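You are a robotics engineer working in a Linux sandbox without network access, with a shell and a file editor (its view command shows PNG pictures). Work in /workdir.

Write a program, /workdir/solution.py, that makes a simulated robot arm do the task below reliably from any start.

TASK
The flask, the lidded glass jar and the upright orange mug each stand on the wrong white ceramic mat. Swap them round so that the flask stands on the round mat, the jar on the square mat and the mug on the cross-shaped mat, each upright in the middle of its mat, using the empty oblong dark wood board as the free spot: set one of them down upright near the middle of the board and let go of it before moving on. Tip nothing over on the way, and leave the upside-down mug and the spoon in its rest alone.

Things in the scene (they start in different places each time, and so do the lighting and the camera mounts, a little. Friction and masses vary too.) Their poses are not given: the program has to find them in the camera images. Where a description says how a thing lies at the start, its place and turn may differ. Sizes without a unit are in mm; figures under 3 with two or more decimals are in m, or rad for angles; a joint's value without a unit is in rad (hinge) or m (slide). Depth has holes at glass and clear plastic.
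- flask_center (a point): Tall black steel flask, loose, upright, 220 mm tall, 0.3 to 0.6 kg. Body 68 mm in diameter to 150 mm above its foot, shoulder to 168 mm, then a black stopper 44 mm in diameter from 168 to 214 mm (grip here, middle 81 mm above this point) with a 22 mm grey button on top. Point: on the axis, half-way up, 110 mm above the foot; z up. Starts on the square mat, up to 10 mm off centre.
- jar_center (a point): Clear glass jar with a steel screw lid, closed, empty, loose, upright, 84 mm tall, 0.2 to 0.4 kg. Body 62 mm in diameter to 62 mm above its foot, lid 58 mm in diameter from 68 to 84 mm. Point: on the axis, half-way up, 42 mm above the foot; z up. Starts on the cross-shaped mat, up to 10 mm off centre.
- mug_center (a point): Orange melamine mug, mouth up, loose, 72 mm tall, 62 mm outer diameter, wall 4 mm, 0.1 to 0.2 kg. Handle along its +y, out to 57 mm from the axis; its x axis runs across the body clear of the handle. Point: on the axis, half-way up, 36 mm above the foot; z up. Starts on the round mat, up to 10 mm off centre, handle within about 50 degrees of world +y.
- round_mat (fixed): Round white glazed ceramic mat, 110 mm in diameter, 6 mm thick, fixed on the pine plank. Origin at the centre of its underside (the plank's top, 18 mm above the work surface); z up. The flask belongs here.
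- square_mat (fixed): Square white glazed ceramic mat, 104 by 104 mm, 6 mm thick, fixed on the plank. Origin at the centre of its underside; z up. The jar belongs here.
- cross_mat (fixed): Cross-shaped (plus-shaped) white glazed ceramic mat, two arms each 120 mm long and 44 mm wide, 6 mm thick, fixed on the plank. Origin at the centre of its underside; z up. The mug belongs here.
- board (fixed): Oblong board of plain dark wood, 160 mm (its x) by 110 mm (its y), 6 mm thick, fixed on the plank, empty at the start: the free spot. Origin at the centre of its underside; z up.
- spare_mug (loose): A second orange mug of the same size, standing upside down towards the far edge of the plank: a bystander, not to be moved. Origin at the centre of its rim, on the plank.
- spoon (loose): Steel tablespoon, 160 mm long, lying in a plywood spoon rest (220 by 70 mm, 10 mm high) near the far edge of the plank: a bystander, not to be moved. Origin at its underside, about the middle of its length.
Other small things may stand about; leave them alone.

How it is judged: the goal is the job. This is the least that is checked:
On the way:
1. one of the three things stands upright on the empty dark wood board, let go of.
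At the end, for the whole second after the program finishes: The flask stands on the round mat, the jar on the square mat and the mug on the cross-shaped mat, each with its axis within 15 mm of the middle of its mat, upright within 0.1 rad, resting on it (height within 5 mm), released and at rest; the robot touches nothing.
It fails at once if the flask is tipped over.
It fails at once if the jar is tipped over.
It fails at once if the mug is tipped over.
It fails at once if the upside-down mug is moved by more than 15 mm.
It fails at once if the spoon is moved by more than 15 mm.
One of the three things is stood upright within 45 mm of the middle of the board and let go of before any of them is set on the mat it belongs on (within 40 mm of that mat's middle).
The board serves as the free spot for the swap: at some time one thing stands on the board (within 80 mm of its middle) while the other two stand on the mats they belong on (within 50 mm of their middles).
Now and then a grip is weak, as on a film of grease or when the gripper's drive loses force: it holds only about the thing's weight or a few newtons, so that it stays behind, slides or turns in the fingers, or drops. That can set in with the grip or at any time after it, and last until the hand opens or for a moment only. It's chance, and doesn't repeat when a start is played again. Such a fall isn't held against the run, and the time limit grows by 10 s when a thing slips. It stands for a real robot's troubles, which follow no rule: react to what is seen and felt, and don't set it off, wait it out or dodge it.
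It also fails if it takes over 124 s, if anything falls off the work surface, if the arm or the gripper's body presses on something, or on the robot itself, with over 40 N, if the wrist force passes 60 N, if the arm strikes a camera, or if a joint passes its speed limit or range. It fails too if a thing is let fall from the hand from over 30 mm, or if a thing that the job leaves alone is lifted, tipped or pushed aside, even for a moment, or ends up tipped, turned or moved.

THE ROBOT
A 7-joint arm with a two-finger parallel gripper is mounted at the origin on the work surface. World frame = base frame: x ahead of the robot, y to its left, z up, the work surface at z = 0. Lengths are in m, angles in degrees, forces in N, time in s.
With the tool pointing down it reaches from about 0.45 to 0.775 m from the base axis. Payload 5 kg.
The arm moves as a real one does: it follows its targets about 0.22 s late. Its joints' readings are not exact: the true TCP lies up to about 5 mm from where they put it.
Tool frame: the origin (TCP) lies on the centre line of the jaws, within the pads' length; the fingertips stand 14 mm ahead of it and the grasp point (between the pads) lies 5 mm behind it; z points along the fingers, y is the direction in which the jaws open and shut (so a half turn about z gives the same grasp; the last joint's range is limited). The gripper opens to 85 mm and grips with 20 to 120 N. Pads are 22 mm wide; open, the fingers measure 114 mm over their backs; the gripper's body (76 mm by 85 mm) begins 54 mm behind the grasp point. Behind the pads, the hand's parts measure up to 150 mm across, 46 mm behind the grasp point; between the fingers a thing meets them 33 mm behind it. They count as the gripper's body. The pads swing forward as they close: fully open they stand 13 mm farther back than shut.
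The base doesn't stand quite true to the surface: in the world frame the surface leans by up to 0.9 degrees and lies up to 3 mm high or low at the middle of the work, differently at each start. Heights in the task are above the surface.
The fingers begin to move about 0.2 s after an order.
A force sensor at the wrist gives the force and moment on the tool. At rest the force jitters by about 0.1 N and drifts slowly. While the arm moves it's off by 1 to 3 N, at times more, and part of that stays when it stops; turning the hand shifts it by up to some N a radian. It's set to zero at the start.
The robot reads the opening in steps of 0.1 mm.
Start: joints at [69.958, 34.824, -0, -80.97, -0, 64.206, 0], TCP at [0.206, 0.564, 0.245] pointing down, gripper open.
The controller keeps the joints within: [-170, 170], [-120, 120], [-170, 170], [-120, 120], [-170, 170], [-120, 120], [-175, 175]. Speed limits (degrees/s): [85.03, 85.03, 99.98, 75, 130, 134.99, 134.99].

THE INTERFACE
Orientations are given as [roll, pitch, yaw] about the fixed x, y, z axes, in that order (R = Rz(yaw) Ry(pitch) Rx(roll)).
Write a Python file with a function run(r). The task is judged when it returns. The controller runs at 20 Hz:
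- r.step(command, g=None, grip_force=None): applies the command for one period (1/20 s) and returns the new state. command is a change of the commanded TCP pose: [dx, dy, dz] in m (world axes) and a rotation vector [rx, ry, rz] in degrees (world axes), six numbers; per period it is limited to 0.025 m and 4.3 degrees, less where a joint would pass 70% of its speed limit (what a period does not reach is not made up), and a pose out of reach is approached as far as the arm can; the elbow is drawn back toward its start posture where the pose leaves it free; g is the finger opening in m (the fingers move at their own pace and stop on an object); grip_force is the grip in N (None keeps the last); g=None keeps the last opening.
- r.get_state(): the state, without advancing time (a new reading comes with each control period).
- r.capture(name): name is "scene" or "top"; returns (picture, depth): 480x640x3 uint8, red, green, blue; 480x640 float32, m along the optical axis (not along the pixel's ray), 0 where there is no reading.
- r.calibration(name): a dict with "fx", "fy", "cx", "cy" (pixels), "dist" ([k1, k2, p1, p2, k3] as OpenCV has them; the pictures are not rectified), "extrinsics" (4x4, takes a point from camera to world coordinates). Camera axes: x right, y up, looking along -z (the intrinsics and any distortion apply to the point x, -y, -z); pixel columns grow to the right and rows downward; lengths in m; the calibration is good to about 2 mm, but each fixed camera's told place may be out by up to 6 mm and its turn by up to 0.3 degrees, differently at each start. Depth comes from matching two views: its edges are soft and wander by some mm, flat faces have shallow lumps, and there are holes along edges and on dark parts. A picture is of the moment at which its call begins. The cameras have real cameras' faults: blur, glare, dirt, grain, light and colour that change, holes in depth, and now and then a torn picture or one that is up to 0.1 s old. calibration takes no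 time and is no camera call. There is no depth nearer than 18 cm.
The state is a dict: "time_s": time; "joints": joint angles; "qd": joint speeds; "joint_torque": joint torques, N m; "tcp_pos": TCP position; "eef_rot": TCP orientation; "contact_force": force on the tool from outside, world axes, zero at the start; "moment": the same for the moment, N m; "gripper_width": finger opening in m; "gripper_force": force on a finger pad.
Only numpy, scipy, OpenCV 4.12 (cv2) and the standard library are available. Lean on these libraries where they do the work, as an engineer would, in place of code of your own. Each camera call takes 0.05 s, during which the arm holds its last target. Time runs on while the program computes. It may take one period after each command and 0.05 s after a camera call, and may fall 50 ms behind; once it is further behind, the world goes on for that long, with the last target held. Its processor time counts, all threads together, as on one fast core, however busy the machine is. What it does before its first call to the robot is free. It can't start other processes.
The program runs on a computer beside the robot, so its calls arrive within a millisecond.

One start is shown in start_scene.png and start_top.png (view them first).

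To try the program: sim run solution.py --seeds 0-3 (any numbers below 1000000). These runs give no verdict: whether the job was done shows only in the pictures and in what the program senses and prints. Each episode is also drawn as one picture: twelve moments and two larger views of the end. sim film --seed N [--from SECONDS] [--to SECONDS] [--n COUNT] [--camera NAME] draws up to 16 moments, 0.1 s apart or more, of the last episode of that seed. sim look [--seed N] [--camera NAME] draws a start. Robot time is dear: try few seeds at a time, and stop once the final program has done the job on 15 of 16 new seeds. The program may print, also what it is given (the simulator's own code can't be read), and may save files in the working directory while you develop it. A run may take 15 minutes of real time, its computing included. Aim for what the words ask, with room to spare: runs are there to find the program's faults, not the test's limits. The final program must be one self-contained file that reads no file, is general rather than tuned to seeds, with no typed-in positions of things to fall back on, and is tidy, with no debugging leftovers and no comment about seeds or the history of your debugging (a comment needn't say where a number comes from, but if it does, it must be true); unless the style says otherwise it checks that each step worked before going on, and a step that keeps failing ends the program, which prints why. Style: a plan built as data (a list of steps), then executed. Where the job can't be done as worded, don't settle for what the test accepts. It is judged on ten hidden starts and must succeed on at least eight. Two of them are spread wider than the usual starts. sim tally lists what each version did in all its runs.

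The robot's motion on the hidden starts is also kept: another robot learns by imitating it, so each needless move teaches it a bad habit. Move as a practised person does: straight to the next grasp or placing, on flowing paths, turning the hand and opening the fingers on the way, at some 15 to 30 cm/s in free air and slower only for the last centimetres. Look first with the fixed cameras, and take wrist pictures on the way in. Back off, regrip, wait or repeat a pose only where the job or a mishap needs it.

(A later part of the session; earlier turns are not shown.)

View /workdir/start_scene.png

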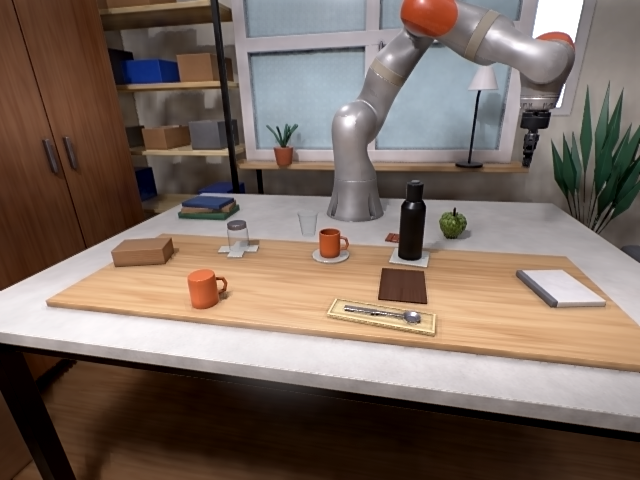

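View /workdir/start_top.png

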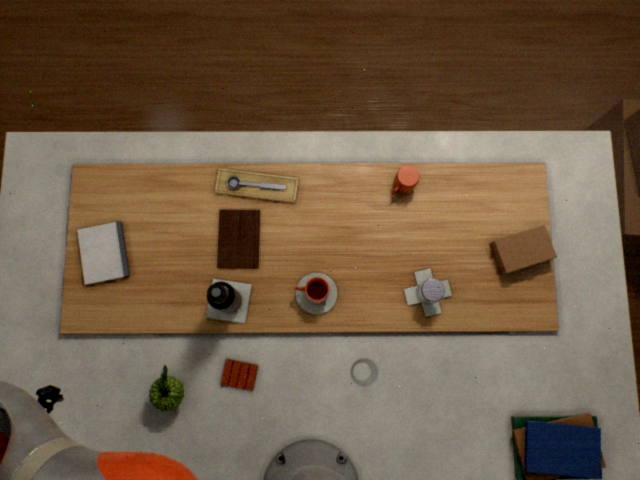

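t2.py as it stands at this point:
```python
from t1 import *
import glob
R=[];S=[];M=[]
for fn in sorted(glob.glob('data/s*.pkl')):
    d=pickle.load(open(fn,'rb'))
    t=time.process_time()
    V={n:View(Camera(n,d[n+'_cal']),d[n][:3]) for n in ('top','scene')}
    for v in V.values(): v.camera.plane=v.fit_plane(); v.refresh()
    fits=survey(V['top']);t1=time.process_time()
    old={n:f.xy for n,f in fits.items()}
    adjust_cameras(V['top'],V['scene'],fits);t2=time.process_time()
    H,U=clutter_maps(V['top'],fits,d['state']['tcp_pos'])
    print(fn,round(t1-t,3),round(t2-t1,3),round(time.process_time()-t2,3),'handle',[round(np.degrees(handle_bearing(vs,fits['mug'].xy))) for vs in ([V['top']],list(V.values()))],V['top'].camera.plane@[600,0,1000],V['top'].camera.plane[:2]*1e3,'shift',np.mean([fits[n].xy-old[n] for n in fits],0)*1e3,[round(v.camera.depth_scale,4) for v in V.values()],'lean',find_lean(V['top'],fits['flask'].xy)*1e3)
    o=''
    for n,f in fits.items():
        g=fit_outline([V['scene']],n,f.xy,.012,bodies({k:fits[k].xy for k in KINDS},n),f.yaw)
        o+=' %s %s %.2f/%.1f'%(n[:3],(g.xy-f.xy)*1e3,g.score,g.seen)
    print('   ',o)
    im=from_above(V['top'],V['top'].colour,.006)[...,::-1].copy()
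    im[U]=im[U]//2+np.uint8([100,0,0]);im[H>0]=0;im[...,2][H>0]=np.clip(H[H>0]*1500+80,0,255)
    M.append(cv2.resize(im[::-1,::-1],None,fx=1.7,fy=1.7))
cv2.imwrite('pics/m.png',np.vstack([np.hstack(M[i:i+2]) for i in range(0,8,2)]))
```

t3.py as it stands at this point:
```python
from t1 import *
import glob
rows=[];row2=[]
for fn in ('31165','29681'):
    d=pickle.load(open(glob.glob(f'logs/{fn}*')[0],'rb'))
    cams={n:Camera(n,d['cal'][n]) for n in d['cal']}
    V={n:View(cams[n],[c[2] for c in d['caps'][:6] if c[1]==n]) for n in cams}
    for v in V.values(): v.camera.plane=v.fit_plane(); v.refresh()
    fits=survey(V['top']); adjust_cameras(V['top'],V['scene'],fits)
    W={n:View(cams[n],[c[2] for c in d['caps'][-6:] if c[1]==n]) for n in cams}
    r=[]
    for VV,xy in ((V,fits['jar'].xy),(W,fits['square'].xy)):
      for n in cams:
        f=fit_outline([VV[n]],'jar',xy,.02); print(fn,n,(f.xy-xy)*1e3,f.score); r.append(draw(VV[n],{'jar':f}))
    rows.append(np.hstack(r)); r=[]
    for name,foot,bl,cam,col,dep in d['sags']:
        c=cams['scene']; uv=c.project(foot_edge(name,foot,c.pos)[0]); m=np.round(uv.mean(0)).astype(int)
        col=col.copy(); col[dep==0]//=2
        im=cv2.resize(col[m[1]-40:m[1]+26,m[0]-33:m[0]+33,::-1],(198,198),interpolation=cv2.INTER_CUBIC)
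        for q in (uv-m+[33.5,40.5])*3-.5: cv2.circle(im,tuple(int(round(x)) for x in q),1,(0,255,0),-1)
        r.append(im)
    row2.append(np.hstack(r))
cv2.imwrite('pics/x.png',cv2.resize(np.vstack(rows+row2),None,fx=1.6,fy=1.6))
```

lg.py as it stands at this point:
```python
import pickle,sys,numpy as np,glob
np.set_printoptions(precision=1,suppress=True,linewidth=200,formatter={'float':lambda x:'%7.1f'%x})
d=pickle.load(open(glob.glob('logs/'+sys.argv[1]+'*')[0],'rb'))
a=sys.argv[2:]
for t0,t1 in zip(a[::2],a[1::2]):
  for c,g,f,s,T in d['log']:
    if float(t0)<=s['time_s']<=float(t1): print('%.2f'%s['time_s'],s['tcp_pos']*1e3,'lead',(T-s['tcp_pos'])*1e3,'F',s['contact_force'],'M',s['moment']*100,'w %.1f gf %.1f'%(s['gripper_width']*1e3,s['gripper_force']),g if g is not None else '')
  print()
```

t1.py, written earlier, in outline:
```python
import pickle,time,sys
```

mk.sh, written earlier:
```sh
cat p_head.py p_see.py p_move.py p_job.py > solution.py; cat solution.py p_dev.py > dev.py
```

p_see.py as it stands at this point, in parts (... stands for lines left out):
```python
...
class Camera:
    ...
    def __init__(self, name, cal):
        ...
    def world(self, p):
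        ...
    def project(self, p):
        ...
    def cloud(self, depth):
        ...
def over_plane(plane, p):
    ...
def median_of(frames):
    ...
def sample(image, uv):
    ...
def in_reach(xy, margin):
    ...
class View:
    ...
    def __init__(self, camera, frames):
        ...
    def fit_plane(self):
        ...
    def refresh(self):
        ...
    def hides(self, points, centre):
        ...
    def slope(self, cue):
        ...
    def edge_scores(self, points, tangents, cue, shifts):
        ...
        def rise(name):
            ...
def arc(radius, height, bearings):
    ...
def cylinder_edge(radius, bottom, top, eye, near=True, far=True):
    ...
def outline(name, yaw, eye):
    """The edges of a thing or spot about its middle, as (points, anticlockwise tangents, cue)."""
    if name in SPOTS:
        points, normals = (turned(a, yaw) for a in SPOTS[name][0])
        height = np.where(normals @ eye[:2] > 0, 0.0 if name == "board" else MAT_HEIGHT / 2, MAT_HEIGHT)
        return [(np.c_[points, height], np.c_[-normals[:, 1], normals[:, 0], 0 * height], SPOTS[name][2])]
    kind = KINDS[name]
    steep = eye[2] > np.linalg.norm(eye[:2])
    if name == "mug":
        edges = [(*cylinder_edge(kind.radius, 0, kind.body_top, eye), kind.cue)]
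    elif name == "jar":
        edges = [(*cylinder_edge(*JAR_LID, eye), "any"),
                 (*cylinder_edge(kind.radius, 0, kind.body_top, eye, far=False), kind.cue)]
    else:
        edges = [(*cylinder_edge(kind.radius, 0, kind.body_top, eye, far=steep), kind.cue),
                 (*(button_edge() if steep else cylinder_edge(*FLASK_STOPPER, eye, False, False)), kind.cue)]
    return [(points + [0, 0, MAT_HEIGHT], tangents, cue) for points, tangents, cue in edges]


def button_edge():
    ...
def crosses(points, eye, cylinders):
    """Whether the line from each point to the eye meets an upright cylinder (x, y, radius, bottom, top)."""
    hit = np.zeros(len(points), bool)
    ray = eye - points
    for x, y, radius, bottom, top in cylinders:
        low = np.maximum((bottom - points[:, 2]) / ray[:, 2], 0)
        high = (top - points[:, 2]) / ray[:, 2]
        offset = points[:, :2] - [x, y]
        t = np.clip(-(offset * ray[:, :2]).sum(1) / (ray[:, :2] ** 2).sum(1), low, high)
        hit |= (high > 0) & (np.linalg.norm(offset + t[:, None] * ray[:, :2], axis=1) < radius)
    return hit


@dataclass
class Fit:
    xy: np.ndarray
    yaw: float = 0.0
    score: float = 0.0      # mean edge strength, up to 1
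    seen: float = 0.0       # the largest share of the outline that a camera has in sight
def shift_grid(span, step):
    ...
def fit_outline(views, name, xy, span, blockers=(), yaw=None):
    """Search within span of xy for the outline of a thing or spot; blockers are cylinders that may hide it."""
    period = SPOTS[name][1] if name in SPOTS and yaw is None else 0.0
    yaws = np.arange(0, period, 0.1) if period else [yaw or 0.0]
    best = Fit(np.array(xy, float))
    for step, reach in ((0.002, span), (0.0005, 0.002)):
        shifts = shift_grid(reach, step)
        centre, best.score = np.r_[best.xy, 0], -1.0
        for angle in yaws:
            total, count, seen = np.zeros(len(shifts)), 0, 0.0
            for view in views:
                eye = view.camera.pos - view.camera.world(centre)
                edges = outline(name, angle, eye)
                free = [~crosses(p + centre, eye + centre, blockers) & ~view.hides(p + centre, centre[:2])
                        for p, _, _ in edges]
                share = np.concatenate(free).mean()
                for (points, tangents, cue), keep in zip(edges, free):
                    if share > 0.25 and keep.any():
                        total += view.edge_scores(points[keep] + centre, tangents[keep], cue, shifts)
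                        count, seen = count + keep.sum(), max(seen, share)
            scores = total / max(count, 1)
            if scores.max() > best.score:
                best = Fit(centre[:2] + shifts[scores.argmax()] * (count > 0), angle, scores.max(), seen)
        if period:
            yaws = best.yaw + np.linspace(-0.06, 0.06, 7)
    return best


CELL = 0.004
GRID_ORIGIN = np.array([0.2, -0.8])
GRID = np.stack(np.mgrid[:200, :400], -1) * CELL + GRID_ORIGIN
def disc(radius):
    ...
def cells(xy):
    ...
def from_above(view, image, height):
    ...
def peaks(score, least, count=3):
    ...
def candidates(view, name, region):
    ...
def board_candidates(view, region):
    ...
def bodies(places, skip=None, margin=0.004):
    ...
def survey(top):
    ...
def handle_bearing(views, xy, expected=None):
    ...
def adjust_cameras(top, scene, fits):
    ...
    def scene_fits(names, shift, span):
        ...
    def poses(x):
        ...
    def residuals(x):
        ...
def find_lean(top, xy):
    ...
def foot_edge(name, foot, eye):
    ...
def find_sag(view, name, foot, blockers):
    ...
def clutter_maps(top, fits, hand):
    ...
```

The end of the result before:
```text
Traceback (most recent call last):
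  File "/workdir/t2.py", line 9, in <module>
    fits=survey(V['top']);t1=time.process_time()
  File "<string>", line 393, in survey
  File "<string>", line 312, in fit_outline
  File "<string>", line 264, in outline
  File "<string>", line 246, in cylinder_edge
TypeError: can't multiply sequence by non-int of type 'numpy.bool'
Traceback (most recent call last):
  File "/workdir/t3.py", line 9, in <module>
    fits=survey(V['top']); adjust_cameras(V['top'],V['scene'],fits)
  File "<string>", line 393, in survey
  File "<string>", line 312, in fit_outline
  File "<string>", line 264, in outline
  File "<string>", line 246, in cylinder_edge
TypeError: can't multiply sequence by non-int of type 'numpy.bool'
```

```bash
cd /workdir; sed -i 's/steep = eye\[2\] > np.linalg.norm(eye\[:2\])/steep = bool(eye[2] > np.linalg.norm(eye[:2]))/' p_see.py; sh mk.sh; export OMP_NUM_THREADS=1; python3 t2.py; python3 t3.py; python3 t1.py | grep -E "flask|jar|mug"
```

View /workdir/pics/ft.png

```text
data/s0.pkl 0.336 0.069 0.037 handle [84, 81] 20.99406649381346 [-1.7  9.7] shift [-4.2 -0.9] [1.0027, 1.0024] lean [0. 0.]
     fla [13.   4.5] 0.62/0.7 squ [2.5 0.5] 0.47/0.5 jar [-2. -1.] 0.67/1.0 cro [-2.5  1.5] 0.60/0.7 mug [-4.5 -2. ] 0.41/1.0 rou [-1.   0.5] 0.53/0.8 boa [2.5 0.5] 0.70/1.0
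data/s1.pkl 0.382 0.102 0.039 handle [135, 135] 17.492040795184813 [-9.5  2.9] shift [ 6.1 -8.6] [1.0064, 1.0042] lean [1. 0.]
     fla [ 0.5 -0.5] 0.67/1.0 squ [-0.5  0.5] 0.56/0.8 jar [1.5 0. ] 0.75/1.0 cro [-2.   0.5] 0.55/0.7 mug [2.5 1.5] 0.47/0.8 rou [-2. -1.] 0.59/0.5 boa [3. 0.] 0.68/1.0
data/s2.pkl 0.346 0.071 0.039 handle [51, 51] 16.82598809486921 [ 3.4 11.8] shift [-7.5  2.5] [1.0022, 0.9994] lean [0. 1.]
     fla [-0.5  0. ] 0.73/1.0 squ [-0.5  0. ] 0.64/0.8 jar [ 1.  -2.5] 0.78/1.0 cro [-0.5  0. ] 0.58/0.6 mug [0.  0.5] 0.41/1.0 rou [0.  0.5] 0.62/0.8 boa [3.5 2. ] 0.70/1.0
data/s3.pkl 0.341 0.065 0.036 handle [108, 108] 17.54068250792326 [13.6  2.4] shift [-0.9  3.2] [1.0002, 0.9976] lean [1. 0.]
     fla [-1.5  0. ] 0.73/1.0 squ [-0.5  0.5] 0.57/0.8 jar [ 0. -1.] 0.73/1.0 cro [-1.  0.] 0.58/0.7 mug [-1.   2.5] 0.51/0.3 rou [0.5 2.5] 0.58/0.4 boa [6.5 2.5] 0.69/1.0
data/s4.pkl 0.426 0.085 0.041 handle [60, 60] 18.88074864896907 [-9.3 -1.6] shift [1.1 1.1] [1.0015, 0.9966] lean [-1.  0.]
     fla [-2.  0.] 0.73/1.0 squ [-2.5  0. ] 0.58/0.8 jar [-1.5  0.5] 0.62/1.0 cro [-4.   0.5] 0.59/0.6 mug [ 0.5 -1. ] 0.50/1.0 rou [-2. -2.] 0.52/0.8 boa [3.  0.5] 0.65/1.0
data/s5.pkl 0.357 0.077 0.043 handle [54, 54] 18.28456216333358 [ 0.1 12.2] shift [ 2.  -2.4] [1.003, 1.0008] lean [0. 0.]
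     fla [ 0. -1.] 0.73/1.0 squ [0.5 1. ] 0.59/0.7 jar [2.5 1.5] 0.76/1.0 cro [-0.5 -1. ] 0.50/0.7 mug [-1.   0.5] 0.47/1.0 rou [-4.5  0.5] 0.59/0.8 boa [3.  0.5] 0.72/1.0
data/s6.pkl 0.381 0.08 0.041 handle [84, 81] 18.15412768115985 [-9.1 -0.2] shift [1.3 2.3] [1.0055, 0.9942] lean [-1.  0.]
     fla [-1.5 -0.5] 0.77/1.0 squ [-1.5 -1. ] 0.59/0.7 jar [-0.5  0.5] 0.70/1.0 cro [-3.5  2. ] 0.51/0.7 mug [-1. -1.] 0.44/1.0 rou [-3.  0.] 0.50/0.8 boa [4.5 1.5] 0.70/1.0
data/s7.pkl 0.364 0.079 0.038 handle [78, 78] 19.11781293807386 [ 6.5 12. ] shift [-0.8  3.1] [1.003, 0.9999] lean [2. 0.]
     fla [-1.5  0. ] 0.75/1.0 squ [0.5 0. ] 0.64/0.8 jar [-2.  -1.5] 0.77/0.8 cro [-2.5 -2. ] 0.54/0.5 mug [-2.   0.5] 0.48/1.0 rou [ 0.  -0.5] 0.62/0.8 boa [ 3.5 -0.5] 0.71/1.0
31165 top [0.  0.5] 0.6717938535353717
31165 scene [ 0. -1.] 0.7267638921737671
31165 top [2.5 1. ] 0.5588974952697754
31165 scene [1.  0.5] 0.7030369281768799
29681 top [0. 0.] 0.684594372340611
29681 scene [-1.5 -1. ] 0.7661867702708525
29681 top [-3.  -3.5] 0.5204622044282801
29681 scene [-2.  -2.5] 0.7738135965859018
Traceback (most recent call last):
  File "/workdir/t1.py", line 24, in <module>
    print(i,round(t1-t,3),round(t2-t1,3),np.degrees(handle_direction(V['top'],fits['mug'].xy)),[v.camera.plane@[600,0,1000] for v in V.values()],(V['top'].camera.plane-V['scene'].camera.plane)[:2]*1000)
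                                                    ^^^^^^^^^^^^^^^^
NameError: name 'handle_direction' is not defined
```

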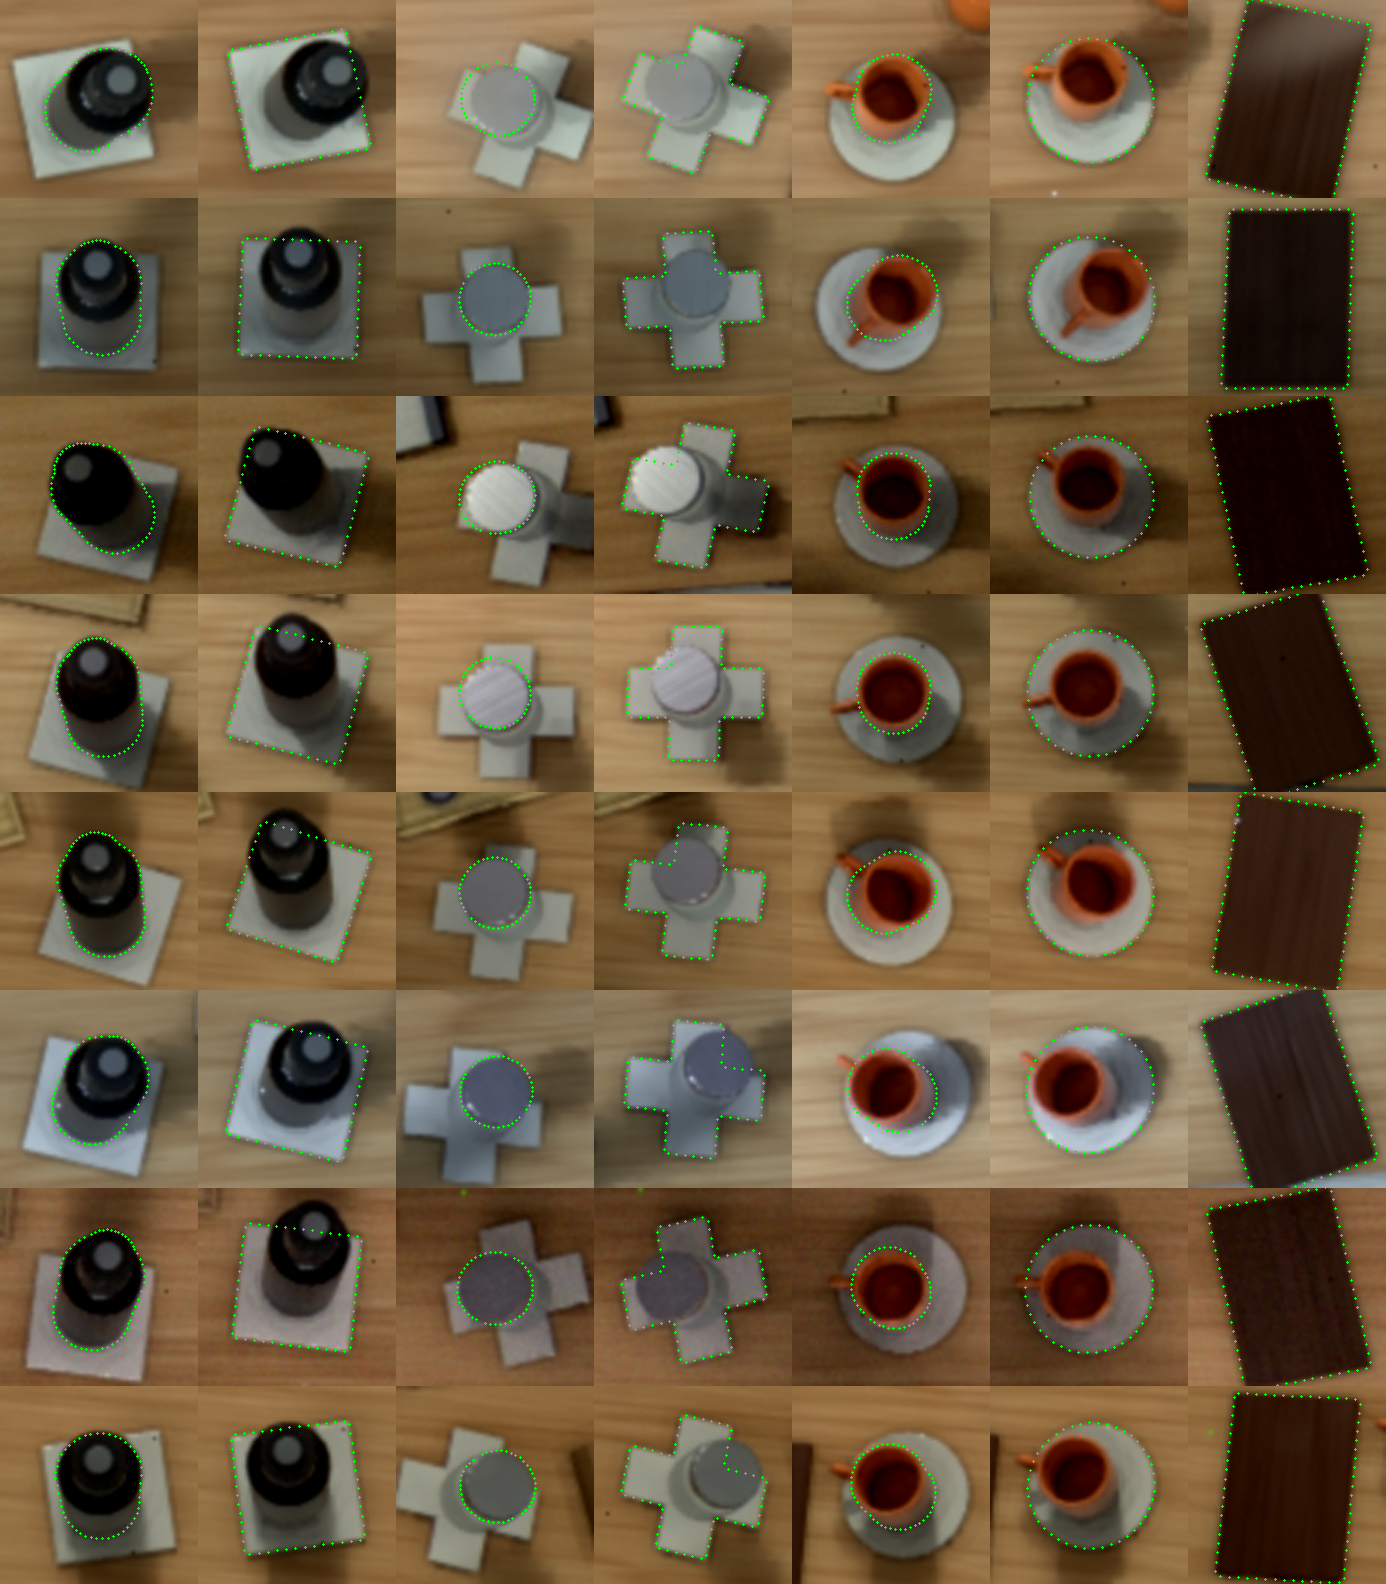

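```bash
cd /workdir; python3 - <<'E'
s=open('p_see.py').read()
s=s.replace("""                share = np.concatenate(free).mean()
""","""                share = np.concatenate([keep[t[:, 2] == 0] for keep, (_, t, _) in zip(free, edges)]).mean()
""").replace("the largest share of the outline that a camera has in sight","the largest share of the level edges that a camera has in sight")
open('p_see.py','w').write(s)
E
sh mk.sh; OMP_NUM_THREADS=1 python3 fake.py 0 >/dev/null && sim run dev.py --seeds 10-17
```

```text
seed 10: ran (41.37 s, 0.47 s of it while the program computed)
  peaks (forces smoothed over 0.04 s; joint_speed as a share of its limit): {'wrist_N': 20.1, 'joint_speed': 0.52}
  printed:
    0.59-4.81 pick mug board yaw 85->85 gap 77 w 60.3 F 21.5
          sag mug -3.0
    4.81-8.71 place mug board h -0.9
          see mug (array([-1., -1.]), '0.38/1.00') bias [0. 0.]
    8.71-12.11 pick flask round yaw 85->85 gap 107 w 43.4 F 26.4
          sag flask -1.0
    12.11-15.41 place flask round h 1.2
          see flask (array([0., 0.]), '0.68/1.00') bias [-0.6  0.1]
    15.41-19.01 pick jar square yaw 85->85 gap 87 w 61.2 F 22.5
          sag jar -2.0
    19.01-23.86 place jar square h -1.6
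          see jar (array([-0.5,  0.5]), '0.71/1.00') bias [-0.6  0.1]
    23.86-26.96 pick mug cross yaw 85->85 gap 87 w 60.1 F 22.8
          sag mug 0.0
    26.96-31.91 place mug cross h 3.0
          see mug (array([0., 1.]), '0.46/1.00') bias [-0.7  0.1]
    31.91-33.41 inspect 
    Done. Off the middle: flask 0 mm, jar 1 mm, mug 1 mm.
    END t=33.4
    AUDIT flask [-1.  1.] (0.56) jar [-2.5  1. ] (0.60) mug [-0.5  2.5] (0.52)
    log 36456_2693_21568
seed 11: ran (38.38 s, 0.38 s of it while the program computed)
  peaks (forces smoothed over 0.04 s; joint_speed as a share of its limit): {'wrist_N': 17.0, 'joint_speed': 0.49}
  printed:
    0.55-4.42 pick mug board yaw 50->50 gap 102 w 60.1 F 21.5
          sag mug -3.0
    4.42-7.27 place mug board h 1.2
          see mug (array([-4. ,  3.5]), '0.41/1.00') bias [0. 0.]
    7.27-11.67 pick flask round yaw 50->50 gap 97 w 43.4 F 25.6
          sag flask -2.0
    11.67-15.72 place flask round h 0.4
          see flask (array([-0.5, -4. ]), '0.63/1.00') bias [-2.6  2.2]
    15.72-19.32 pick jar square yaw 50->50 gap 90 w 60.9 F 21.2
          sag jar 1.0
    19.32-21.97 place jar square h 0.9
          see jar (array([-1. ,  2.5]), '0.57/1.00') bias [-1.9  1.6]
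    21.97-26.27 pick mug cross yaw 50->50 gap 69 w 60.1 F 23.4
          sag mug 2.0
    26.27-29.62 place mug cross h 7.5
          see mug (array([-1.5, -1. ]), '0.56/1.00') bias [-2.5  2.1]
    29.62-31.12 inspect 
    Done. Off the middle: flask 4 mm, jar 3 mm, mug 2 mm.
    END t=31.1
    AUDIT flask [-1. -4.] (0.58) jar [0.5 3.5] (0.44) mug [-2.  -1.5] (0.47)
    log 30874_816_21572
seed 12: ran (35.99 s, 0.39 s of it while the program computed)
  peaks (forces smoothed over 0.04 s; joint_speed as a share of its limit): {'wrist_N': 20.27, 'joint_speed': 0.5}
  printed:
    0.55-4.11 pick jar board yaw 70->70 gap 59 w 61.0 F 22.2
          sag jar 0.0
    4.11-7.11 place jar board h 0.8
          see jar None bias [0. 0.]
    7.11-10.51 pick mug cross yaw 60->60 gap 129 w 60.1 F 23.9
          sag mug -2.0
    10.51-13.36 place mug cross h 0.2
          see jar (array([-2.5, -0.5]), '0.75/1.00') bias [0. 0.]
          see mug (array([-1.,  2.]), '0.44/1.00') bias [-1.3  0.5]
    13.36-17.21 pick flask round yaw 60->60 gap 82 w 43.3 F 26.6
          sag flask -5.0
    17.21-20.81 place flask round h -0.0
          see flask (array([0.5, 0. ]), '0.64/1.00') bias [-1.5  0.6]
    20.81-24.61 pick jar square yaw 60->60 gap 119 w 60.9 F 20.9
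          sag jar 1.0
    24.61-27.21 place jar square h 0.8
          see jar (array([2., 3.]), '0.76/1.00') bias [-1.4  0.5]
    27.21-28.71 inspect 
    Done. Off the middle: flask 0 mm, jar 4 mm, mug 2 mm.
    END t=28.7
    AUDIT flask [ 0.5 -1. ] (0.69) jar [1.5 0. ] (0.57) mug [-1.5  2. ] (0.59)
    log 31501_1014_21556
seed 13: ran (38.54 s, 0.39 s of it while the program computed)
  peaks (forces smoothed over 0.04 s; joint_speed as a share of its limit): {'wrist_N': 17.48, 'joint_speed': 0.53}
  printed:
    0.50-5.46 pick mug board yaw 65->65 gap 122 w 61.3 F 20.5
          sag mug -2.0
    5.46-9.81 place mug board h 1.2
          see mug (array([-3.5, -1. ]), '0.43/1.00') bias [0. 0.]
    9.81-13.46 pick flask round yaw 65->65 gap 116 w 43.3 F 26.1
          sag flask -2.0
    13.46-16.91 place flask round h 0.4
          see flask (array([1.5, 1. ]), '0.59/1.00') bias [-1.6  0.7]
    16.91-21.06 pick jar square yaw 65->65 gap 125 w 60.6 F 24.0
          sag jar -1.0
    21.06-23.91 place jar square h 0.5
          see jar (array([-2. , -0.5]), '0.66/1.00') bias [-1.3  0.6]
    23.91-27.26 pick mug cross yaw 65->65 gap 92 w 61.3 F 20.4
          sag mug -3.0
    27.26-30.36 place mug cross h -0.2
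          see mug (array([0. , 1.5]), '0.41/1.00') bias [-1.7  0.8]
    30.36-31.86 inspect 
    Done. Off the middle: flask 2 mm, jar 2 mm, mug 1 mm.
    END t=31.9
    AUDIT flask [1. 0.] (0.69) jar [-1.   0.5] (0.63) mug [-1.   2.5] (0.58)
    log 35961_1747_21563
seed 14: ran (42.33 s, 0.38 s of it while the program computed)
  peaks (forces smoothed over 0.04 s; joint_speed as a share of its limit): {'wrist_N': 16.99, 'joint_speed': 0.53}
  printed:
    0.53-4.70 pick mug board yaw 75->75 gap 85 w 60.1 F 22.8
          sag mug -6.0
    4.70-9.00 place mug board h 0.1
          see mug (array([-8.,  2.]), '0.46/1.00') bias [0. 0.]
    9.00-12.50 pick flask round yaw 75->75 gap 104 w 43.7 F 25.6
          sag flask 0.0
    12.50-15.55 place flask round h 1.1
          see flask (array([ 4. , -0.5]), '0.71/1.00') bias [-5.1  1.4]
    15.55-19.45 pick jar square yaw 75->75 gap 100 w 60.6 F 23.4
          sag jar -2.0
    19.45-24.50 place jar square h 0.2
          see jar (array([-4.5,  1.5]), '0.70/1.00') bias [-3.6  1. ]
    24.50-27.55 pick mug cross yaw 75->75 gap 83 w 60.1 F 23.9
          sag mug 0.0
    27.55-32.85 place mug cross h 2.4
          see mug (array([-0.5,  0. ]), '0.49/1.00') bias [-4.9  1.3]
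    32.85-34.35 inspect 
    Done. Off the middle: flask 3 mm, jar 7 mm, mug 3 mm.
    END t=34.4
    AUDIT flask [ 3.  -0.5] (0.65) jar [-9.   1.5] (0.62) mug [-1.5  0. ] (0.57)
    log 33125_59_21637
seed 15: ran (39.56 s, 0.41 s of it while the program computed)
  peaks (forces smoothed over 0.04 s; joint_speed as a share of its limit): {'wrist_N': 28.45, 'joint_speed': 0.54}
  printed:
    0.57-4.03 pick jar board yaw 70->70 gap 71 w 61.1 F 20.5
          sag jar -1.0
    4.03-7.08 place jar board h 0.7
          see jar (array([-3.5,  3. ]), '0.71/1.00') bias [0. 0.]
    7.08-10.53 pick mug cross yaw 110->110 gap 124 w 61.6 F 20.1
          sag mug 0.0
    10.53-13.47 place mug cross h -0.2
          see mug (array([ 0.5, -1. ]), '0.53/1.00') bias [-2.6  0.9]
    13.47-17.57 pick flask round yaw 110->110 gap 50 w 43.3 F 26.5
          sag flask -4.0
    17.57-21.07 place flask round h -0.6
          see flask (array([-2.5, -1. ]), '0.70/1.00') bias [-2.5  1. ]
    21.07-24.73 pick jar square yaw 110->110 gap 33 w 60.7 F 22.3
          sag jar 2.0
    24.73-30.32 place jar square h 2.3
          see jar (array([-0.5,  3. ]), '0.69/0.67') bias [-3.3  0.2]
    30.32-31.82 inspect 
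    Done. Off the middle: flask 3 mm, jar 5 mm, mug 1 mm.
    END t=31.8
    AUDIT flask [-2.5 -0.5] (0.65) jar [0.5 3.5] (0.81) mug [1. 0.] (0.60)
    log 31430_2258_21640
seed 16: ran (40.58 s, 0.38 s of it while the program computed)
  peaks (forces smoothed over 0.04 s; joint_speed as a share of its limit): {'wrist_N': 22.17, 'joint_speed': 0.51}
  printed:
    0.53-3.99 pick mug board yaw 85->85 gap 97 w 60.4 F 21.5
          sag mug -3.0
    3.99-7.14 place mug board h 0.6
          see mug (array([-3.,  1.]), '0.44/1.00') bias [0. 0.]
    7.14-11.24 pick flask round yaw 85->85 gap 86 w 43.4 F 26.3
          sag flask -1.0
    11.24-14.24 place flask round h 0.1
          see flask (array([-0.5,  1. ]), '0.66/1.00') bias [-2.   0.2]
    14.24-18.64 pick jar square yaw 85->85 gap 89 w 61.1 F 22.2
          sag jar -1.0
    18.64-24.04 place jar square h 0.2
          see jar (array([-3.5,  2. ]), '0.60/1.00') bias [-2.2  0.2]
    24.04-28.14 pick mug cross yaw 85->85 gap 117 w 60.3 F 21.7
          sag mug -1.0
    28.14-31.19 place mug cross h 0.8
          see mug (array([3. , 1.5]), '0.49/1.00') bias [-3.2  0.3]
    31.19-32.69 inspect 
    Done. Off the middle: flask 1 mm, jar 4 mm, mug 3 mm.
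    END t=32.7
    AUDIT flask [-0.5  0.5] (0.68) jar [-4.  1.] (0.64) mug [0.  1.5] (0.54)
    log 32582_2073_21649
seed 17: ran (38.63 s, 0.33 s of it while the program computed)
  peaks (forces smoothed over 0.04 s; joint_speed as a share of its limit): {'wrist_N': 20.25, 'joint_speed': 0.45}
  printed:
    0.49-3.65 pick mug board yaw 100->100 gap 80 w 60.1 F 22.8
          sag mug -3.0
    3.65-7.50 place mug board h 0.1
          see mug (array([-1.,  1.]), '0.47/1.00') bias [0. 0.]
    7.50-10.95 pick flask round yaw 100->100 gap 166 w 43.3 F 26.9
          sag flask -3.0
    10.95-13.75 place flask round h 0.6
          see flask (array([-0.5, -2. ]), '0.65/1.00') bias [-0.5 -0.1]
    13.75-18.45 pick jar square yaw 100->100 gap 65 w 61.0 F 22.3
          sag jar 0.0
    18.45-22.70 place jar square h 0.2
          see jar (array([-2., -1.]), '0.68/1.00') bias [-0.8 -0.1]
    22.70-26.00 pick mug cross yaw 100->100 gap 95 w 60.1 F 23.0
          sag mug -2.0
    26.00-29.10 place mug cross h 0.7
          see mug (array([2., 0.]), '0.49/1.00') bias [-1.4 -0.3]
    29.10-30.60 inspect 
    Done. Off the middle: flask 2 mm, jar 2 mm, mug 2 mm.
    END t=30.6
    AUDIT flask [-1. -2.] (0.63) jar [-3.5 -1. ] (0.61) mug [ 1. -1.] (0.48)
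    log 34391_1514_21646
seed 10 drawn, picture: /workdir/pics/film_23_10.png
seed 11 drawn, picture: /workdir/pics/film_23_11.png
seed 12 drawn, picture: /workdir/pics/film_23_12.png
seed 13 drawn, picture: /workdir/pics/film_23_13.png
seed 14 drawn, picture: /workdir/pics/film_23_14.png
seed 15 drawn, picture: /workdir/pics/film_23_15.png
seed 16 drawn, picture: /workdir/pics/film_23_16.png
seed 17 drawn, picture: /workdir/pics/film_23_17.png
8 run
```

```bash
cd /workdir; python3 lg.py 30874 26.0 29.8 | cut -c1-175; cat > t4.py <<'E'
from t1 import *
import glob
def load(fn):
    d=pickle.load(open(glob.glob(f'logs/{fn}*')[0],'rb'))
    cams={}
    for c in d['cams']:
        k=Camera(c['name'],d['cal'][c['name']]); k.__dict__.update(c); cams[c['name']]=k
    f=lambda caps:{n:View(cams[n],[(c[2][0],c[2][1].astype(np.float32)) for c in caps if c[1]==n]) for n in cams}
    return d,f(d['caps'][:6]),f(d['caps'][-6:])
if __name__=='__main__':
  rows=[]
  for fn in sys.argv[1:]:
    d,V,W=load(fn); print({k:v*1e3 for k,v in d['spots'].items()})
    for n in V:
        F={k:fit_outline([W[n]],k,d['spots'][KINDS[k].goal],.02) for k in KINDS}
        G={KINDS[k].goal:fit_outline([W[n]],KINDS[k].goal,d['spots'][KINDS[k].goal],.01,bodies({k:F[k].xy})) for k in KINDS}
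        print(n,{k:(F[k].xy-d['spots'][KINDS[k].goal])*1e3 for k in F},{k:(G[k].xy-d['spots'][k])*1e3 for k in G})
        rows.append(draw(W[n],{**F,**G}))
  cv2.imwrite('pics/x.png',np.vstack(rows))
E
python3 t4.py 33125_59 32582
```

View /workdir/pics/x.png

```text
26.02 [  566.8   244.8    68.2] lead [    0.0     0.0    -0.1] F [    0.1    -0.2     0.3] M [    0.7     0.0    -0.1] w 84.9 gf 0.0 
26.07 [  566.8   244.8    68.1] lead [    0.0     0.0    -0.1] F [   -0.1    -0.2     0.4] M [    0.6     0.1    -0.3] w 79.5 gf 0.0 
26.12 [  566.8   244.8    68.1] lead [    0.0     0.0    -0.0] F [   -0.1    -0.2     0.4] M [    1.2    -0.5     0.1] w 72.8 gf 0.0 
26.17 [  566.8   244.8    68.1] lead [    0.0     0.0    -0.0] F [   -0.4    -2.1     5.3] M [  -83.1   -75.8    -2.2] w 65.8 gf 3.1 
26.22 [  566.9   244.8    68.1] lead [   -0.1     0.0    -0.1] F [   -0.4    -0.7     3.9] M [   -9.6     3.6    -0.4] w 60.1 gf 21.8 
26.27 [  566.9   244.8    68.2] lead [   -0.1    -0.0    -0.1] F [   -0.1    -0.3     2.8] M [   -4.0    -5.2     0.0] w 60.1 gf 23.4 
26.32 [  566.9   244.8    68.2] lead [   -0.1    -0.0     2.6] F [   -0.2    -0.3     3.8] M [   -3.0    -7.1    -0.0] w 60.1 gf 23.4 
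26.37 [  566.8   244.8    68.3] lead [   -0.1     0.0     5.3] F [   -0.4    -0.4    -2.3] M [   -0.2     0.2     0.6] w 60.1 gf 22.9 
26.42 [  566.7   244.8    68.9] lead [    0.0     0.1    11.1] F [   -0.1    -0.4    -2.4] M [   -3.1    -3.2    -0.3] w 60.1 gf 22.7 
26.47 [  566.6   244.8    70.3] lead [    0.1     0.2    18.1] F [   -0.3    -0.0    -2.4] M [    0.3    -0.3     0.5] w 60.1 gf 22.3 
26.52 [  566.6   244.8    73.2] lead [    0.2    -0.0    24.4] F [   -0.1    -0.3    -3.0] M [    0.0    -0.0    -0.3] w 60.1 gf 22.1 
26.57 [  566.6   244.8    77.6] lead [    0.7    -1.3    27.6] F [   -0.1    -0.2    -3.1] M [   -0.1     0.9    -0.4] w 60.1 gf 22.1 
26.62 [  566.7   244.7    83.4] lead [    1.8    -4.6    27.0] F [   -0.2    -0.7    -2.3] M [    1.2     1.2    -0.4] w 60.1 gf 22.1 
26.67 [  567.0   244.3    89.9] lead [    3.9   -10.2    23.8] F [   -0.6     0.1    -1.4] M [    4.3     2.7    -0.1] w 60.0 gf 22.1 
26.72 [  567.5   243.1    96.2] lead [    6.6   -17.5    20.2] F [   -0.6     1.3    -1.0] M [    8.4     2.3     0.4] w 60.0 gf 22.1 
26.77 [  568.6   240.5   101.8] lead [    9.6   -25.8    16.6] F [   -0.3     2.1    -0.7] M [   11.0     4.0    -0.3] w 60.0 gf 22.1 
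26.82 [  570.3   236.2   106.6] lead [   12.7   -33.9    13.0] F [   -0.7     1.5    -0.7] M [   12.1     5.0     0.3] w 60.0 gf 22.1 
26.87 [  572.8   229.9   110.5] lead [   15.1   -40.5     9.2] F [   -1.0     1.8    -1.0] M [   12.1     5.1     0.6] w 60.0 gf 22.1 
26.92 [  576.0   221.7   113.5] lead [   16.5   -44.8     5.8] F [   -1.0     2.0    -0.8] M [   10.5     4.3     0.6] w 60.0 gf 22.1 
26.97 [  579.8   212.0   115.6] lead [   16.6   -47.1     3.3] F [   -0.3     1.4    -1.4] M [    6.0     2.1     0.1] w 60.0 gf 22.1 
27.02 [  583.9   201.3   116.9] lead [   16.0   -48.5     1.9] F [    0.3     1.0    -1.1] M [    4.3     0.5     0.1] w 60.0 gf 22.1 
27.07 [  588.0   190.1   117.7] lead [   15.0   -49.3     1.2] F [    0.2    -0.6    -1.2] M [    2.3    -1.1    -0.4] w 60.0 gf 22.1 
27.12 [  591.9   178.5   118.1] lead [   13.9   -49.9     0.8] F [    0.1    -0.1    -1.1] M [    1.2    -1.6     0.5] w 60.0 gf 22.1 
27.17 [  595.6   166.7   118.4] lead [   12.9   -50.3     0.7] F [    0.3     0.4    -1.6] M [    1.1    -1.8     0.2] w 60.0 gf 22.1 
27.22 [  599.1   154.8   118.6] lead [   12.0   -50.7     0.6] F [    0.4    -0.9    -1.6] M [    0.5    -1.3     0.5] w 60.0 gf 22.1 
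27.27 [  602.3   142.7   118.7] lead [   11.2   -50.9     0.5] F [    0.3     0.2    -1.7] M [    0.4    -1.4    -0.0] w 60.0 gf 22.1 
27.32 [  605.3   130.6   118.8] lead [   10.5   -51.1     0.5] F [    0.2    -0.6    -2.0] M [    0.1    -0.6     0.2] w 60.0 gf 22.1 
27.37 [  608.2   118.5   118.9] lead [    9.8   -51.2     0.5] F [    0.0    -0.8    -2.2] M [    0.2    -0.9    -0.1] w 60.0 gf 22.1 
27.42 [  610.8   106.3   119.0] lead [    9.3   -51.3     0.5] F [    0.1     0.1    -2.0] M [    0.2    -0.3     0.1] w 60.0 gf 22.1 
27.47 [  613.3    94.0   119.1] lead [    8.8   -51.4     0.5] F [   -0.5     0.2    -2.1] M [   -0.3    -0.4     0.5] w 60.0 gf 22.1 
27.52 [  615.7    81.8   119.2] lead [    8.3   -51.5     0.4] F [   -0.7    -0.3    -2.3] M [    0.1    -1.4     0.4] w 60.0 gf 22.1 
27.57 [  618.0    69.5   119.3] lead [    7.7   -51.6     0.4] F [   -0.7    -0.6    -3.0] M [    0.3    -1.3    -0.0] w 60.0 gf 22.1 
27.62 [  620.1    57.2   119.4] lead [    6.7   -51.8     0.4] F [    0.5    -1.5    -1.7] M [    0.2    -1.2    -0.3] w 60.0 gf 22.1 
27.67 [  622.0    44.8   119.5] lead [    5.2   -51.9     0.4] F [   -0.3    -0.4    -1.8] M [    0.5    -1.6     0.5] w 60.0 gf 22.1 
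27.72 [  623.8    32.4   119.6] lead [    3.4   -52.1     0.4] F [   -0.2    -0.2    -1.5] M [    0.2    -1.9    -0.4] w 60.0 gf 22.1 
27.77 [  625.1    20.0   119.7] lead [    1.1   -52.1     0.4] F [    0.0     0.3    -1.0] M [   -0.1    -2.9     0.6] w 60.0 gf 22.1 
27.82 [  626.0     7.5   119.8] lead [   -1.5   -52.1     0.4] F [    0.0    -0.3    -1.1] M [    0.4    -3.6    -0.4] w 60.0 gf 22.1 
27.87 [  626.4    -5.0   119.8] lead [   -4.6   -51.9     0.4] F [    1.3     0.3    -1.0] M [    0.1    -3.3     0.3] w 60.0 gf 22.1 
27.92 [  626.1   -17.4   119.9] lead [   -8.0   -51.4     0.4] F [    0.5    -0.5    -1.5] M [   -0.5    -4.4     0.3] w 60.0 gf 22.1 
27.97 [  625.0   -29.9   120.0] lead [  -11.9   -50.5     0.4] F [   -0.2     0.2    -2.0] M [   -0.3    -4.8     0.5] w 60.0 gf 22.1 
28.02 [  623.1   -42.2   120.0] lead [  -16.0   -49.2     0.4] F [    0.4     0.6    -1.9] M [   -0.9    -6.4     0.2] w 60.0 gf 22.1 
28.07 [  620.3   -54.4   120.1] lead [  -20.6   -47.3     0.3] F [    0.1    -0.2    -0.6] M [   -1.1    -6.7     0.2] w 60.0 gf 22.1 
28.12 [  616.5   -66.3   120.2] lead [  -25.3   -44.9     0.3] F [    0.5    -0.3    -1.2] M [   -2.5    -6.8    -0.2] w 60.0 gf 22.1 
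28.17 [  611.6   -77.7   120.2] lead [  -29.8   -41.9     0.2] F [    0.9    -0.6    -1.8] M [   -3.8    -6.6    -0.1] w 60.0 gf 22.1 
28.22 [  605.6   -88.5   120.3] lead [  -33.6   -39.0    -0.3] F [    1.1    -1.2    -1.7] M [   -3.4    -7.0    -0.2] w 60.0 gf 22.1 
28.27 [  598.5   -98.7   120.3] lead [  -36.2   -36.7    -1.5] F [    0.3    -0.4    -1.2] M [   -4.1    -5.9     0.2] w 60.0 gf 22.1 
28.32 [  590.5  -108.2   120.2] lead [  -37.4   -35.1    -3.7] F [   -0.5    -0.5    -1.0] M [   -4.0    -4.0     0.5] w 60.0 gf 22.1 
28.37 [  582.0  -117.2   119.7] lead [  -39.7   -36.0    -9.4] F [   -0.2    -0.3    -1.6] M [   -2.9    -1.4     0.2] w 60.0 gf 22.1 
28.47 [  564.3  -134.3   116.5] lead [  -28.6   -25.0   -13.5] F [   -2.4    -1.3    -2.2] M [  -12.3    11.1    -0.7] w 60.0 gf 22.1 
28.52 [  556.7  -141.2   114.2] lead [  -22.7   -19.7   -16.6] F [   -0.7    -0.0    -0.3] M [   -5.7     5.3     0.1] w 60.0 gf 22.0 
28.57 [  550.3  -147.1   110.9] lead [  -16.6   -14.2   -18.6] F [   -1.7    -0.8    -0.7] M [   -7.2     6.6     0.0] w 60.0 gf 22.0 
28.62 [  545.0  -151.7   106.9] lead [  -10.8    -9.1   -18.7] F [   -1.9    -0.9    -1.8] M [   -9.1     8.8    -0.1] w 60.0 gf 22.0 
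28.67 [  541.2  -155.1   102.4] lead [   -6.2    -5.1   -16.7] F [   -1.7    -1.3    -1.6] M [   -7.9     8.2     0.5] w 60.0 gf 22.1 
28.72 [  538.7  -157.2    98.0] lead [   -3.2    -2.5   -13.4] F [   -0.9    -0.7    -2.1] M [   -6.1     6.6    -0.1] w 60.0 gf 22.1 
28.77 [  537.2  -158.4    94.1] lead [   -1.6    -1.3   -10.7] F [   -0.9    -0.5    -2.1] M [   -4.2     4.1    -0.7] w 60.0 gf 22.1 
28.82 [  536.4  -159.0    91.0] lead [   -0.9    -0.6    -8.4] F [   -0.6    -0.4    -1.9] M [   -2.4     1.7    -0.4] w 60.0 gf 22.1 
28.87 [  536.0  -159.2    88.4] lead [   -0.4    -0.4    -6.5] F [   -0.1    -0.7    -2.2] M [   -1.1     1.7    -0.1] w 60.0 gf 22.1 
28.92 [  535.8  -159.4    86.4] lead [   -0.2    -0.2    -5.0] F [    0.2    -0.3    -2.1] M [   -0.9     0.6     0.3] w 60.0 gf 22.1 
28.97 [  535.7  -159.5    84.9] lead [   -0.1    -0.2    -3.8] F [    0.1    -0.5    -1.8] M [    0.1    -0.3     0.1] w 60.0 gf 22.1 
29.02 [  535.6  -159.5    83.7] lead [   -0.0    -0.1    -3.1] F [   -0.3    -0.2    -1.8] M [    0.0     0.2     0.1] w 60.0 gf 22.1 
29.07 [  535.6  -159.6    82.8] lead [    0.0    -0.1    -2.6] F [   -0.1    -0.1    -1.8] M [   -0.3     0.1     0.5] w 60.0 gf 22.1 
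29.12 [  535.5  -159.6    82.0] lead [    0.0    -0.1    -2.3] F [   -0.2     0.1    -1.9] M [   -0.1     0.1     0.6] w 60.0 gf 22.1 
29.17 [  535.5  -159.6    81.4] lead [    0.1    -0.0    -2.1] F [   -0.4     0.1    -2.0] M [   -0.7    -0.4    -0.1] w 60.0 gf 22.1 
29.22 [  535.5  -159.6    80.8] lead [    0.1    -0.0    -2.0] F [   -0.3    -0.0    -1.6] M [    0.0    -0.1     0.4] w 60.0 gf 22.1 
29.27 [  535.5  -159.6    80.3] lead [    0.1    -0.0    -1.8] F [   -0.1    -0.2    -1.7] M [    0.4     0.1     0.7] w 60.0 gf 22.1 
29.32 [  535.5  -159.6    79.8] lead [    0.1    -0.0    -1.7] F [   -0.4    -0.1    -1.3] M [   -0.0    -0.4    -0.1] w 60.0 gf 22.1 
29.37 [  535.5  -159.6    79.4] lead [    0.1    -0.0    -1.6] F [   -0.4    -0.0    -1.5] M [    0.0    -0.5     0.1] w 60.0 gf 22.1 
29.42 [  535.5  -159.6    79.0] lead [    0.1    -0.0    -1.5] F [   -0.2    -0.4    -1.6] M [   -0.1    -0.4    -0.0] w 60.0 gf 22.1 
29.47 [  535.5  -159.6    78.6] lead [    0.1    -0.0    -1.4] F [   -0.0    -0.2    -1.2] M [    0.0     0.2     0.1] w 60.0 gf 22.1 
29.52 [  535.5  -159.6    78.2] lead [    0.1    -0.0    -1.4] F [   -0.2    -0.5    -1.1] M [    0.0     0.0    -0.1] w 60.0 gf 22.1 
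29.57 [  535.5  -159.7    77.9] lead [    0.1     0.0    -1.4] F [   -0.6    -0.7     1.0] M [   -7.3     7.6     0.4] w 60.0 gf 22.4 
29.62 [  535.6  -159.7    77.5] lead [   -0.0     0.0     0.5] F [   -0.5    -0.9     0.8] M [   -7.5     6.3     0.4] w 60.0 gf 22.5 0.085
29.67 [  535.5  -159.7    77.3] lead [   -0.0     0.0     0.8] F [   -0.5    -0.7     0.4] M [   -7.1     3.1    -0.1] w 60.0 gf 22.5 0.085
29.72 [  535.5  -159.7    77.4] lead [    0.0     0.0     0.7] F [   -0.3    -0.4    -1.3] M [   -1.0    -2.3    -0.3] w 60.0 gf 22.4 0.085
29.77 [  535.5  -159.7    77.5] lead [    0.0    -0.0     0.5] F [   -0.4    -0.1    -1.6] M [   -0.2    -0.5     0.5] w 60.0 gf 22.3 0.085

{'round': array([614.5, -24.1]), 'square': array([640.7, 189.5]), 'cross': array([ 465.2, -367.3]), 'board': array([617.1, 354.7])}
top {'flask': array([ 3. , -0.5]), 'jar': array([-9. ,  1.5]), 'mug': array([-1.5,  0. ])} {'round': array([0.5, 0.5]), 'square': array([-0.5,  0. ]), 'cross': array([0., 1.])}
scene {'flask': array([ 1.5, -2. ]), 'jar': array([-7. ,  0.5]), 'mug': array([-4. , -1.5])} {'round': array([ 0. , -0.5]), 'square': array([ 0.5, -0.5]), 'cross': array([ 1.5, -2.5])}
{'round': array([527.7, 185. ]), 'square': array([597.7, 364.4]), 'cross': array([ 500.8, -346.4]), 'board': array([534.5, -90.9])}
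top {'flask': array([-0.5,  0.5]), 'jar': array([-4.,  1.]), 'mug': array([0. , 1.5])} {'round': array([-0.5,  0.5]), 'square': array([-0.5,  0. ]), 'cross': array([0. , 0.5])}
scene {'flask': array([2. , 1.5]), 'jar': array([0., 1.]), 'mug': array([2.5, 1.5])} {'round': array([0.5, 0.5]), 'square': array([ 0.5, -0.5]), 'cross': array([ 0.5, -0.5])}
```

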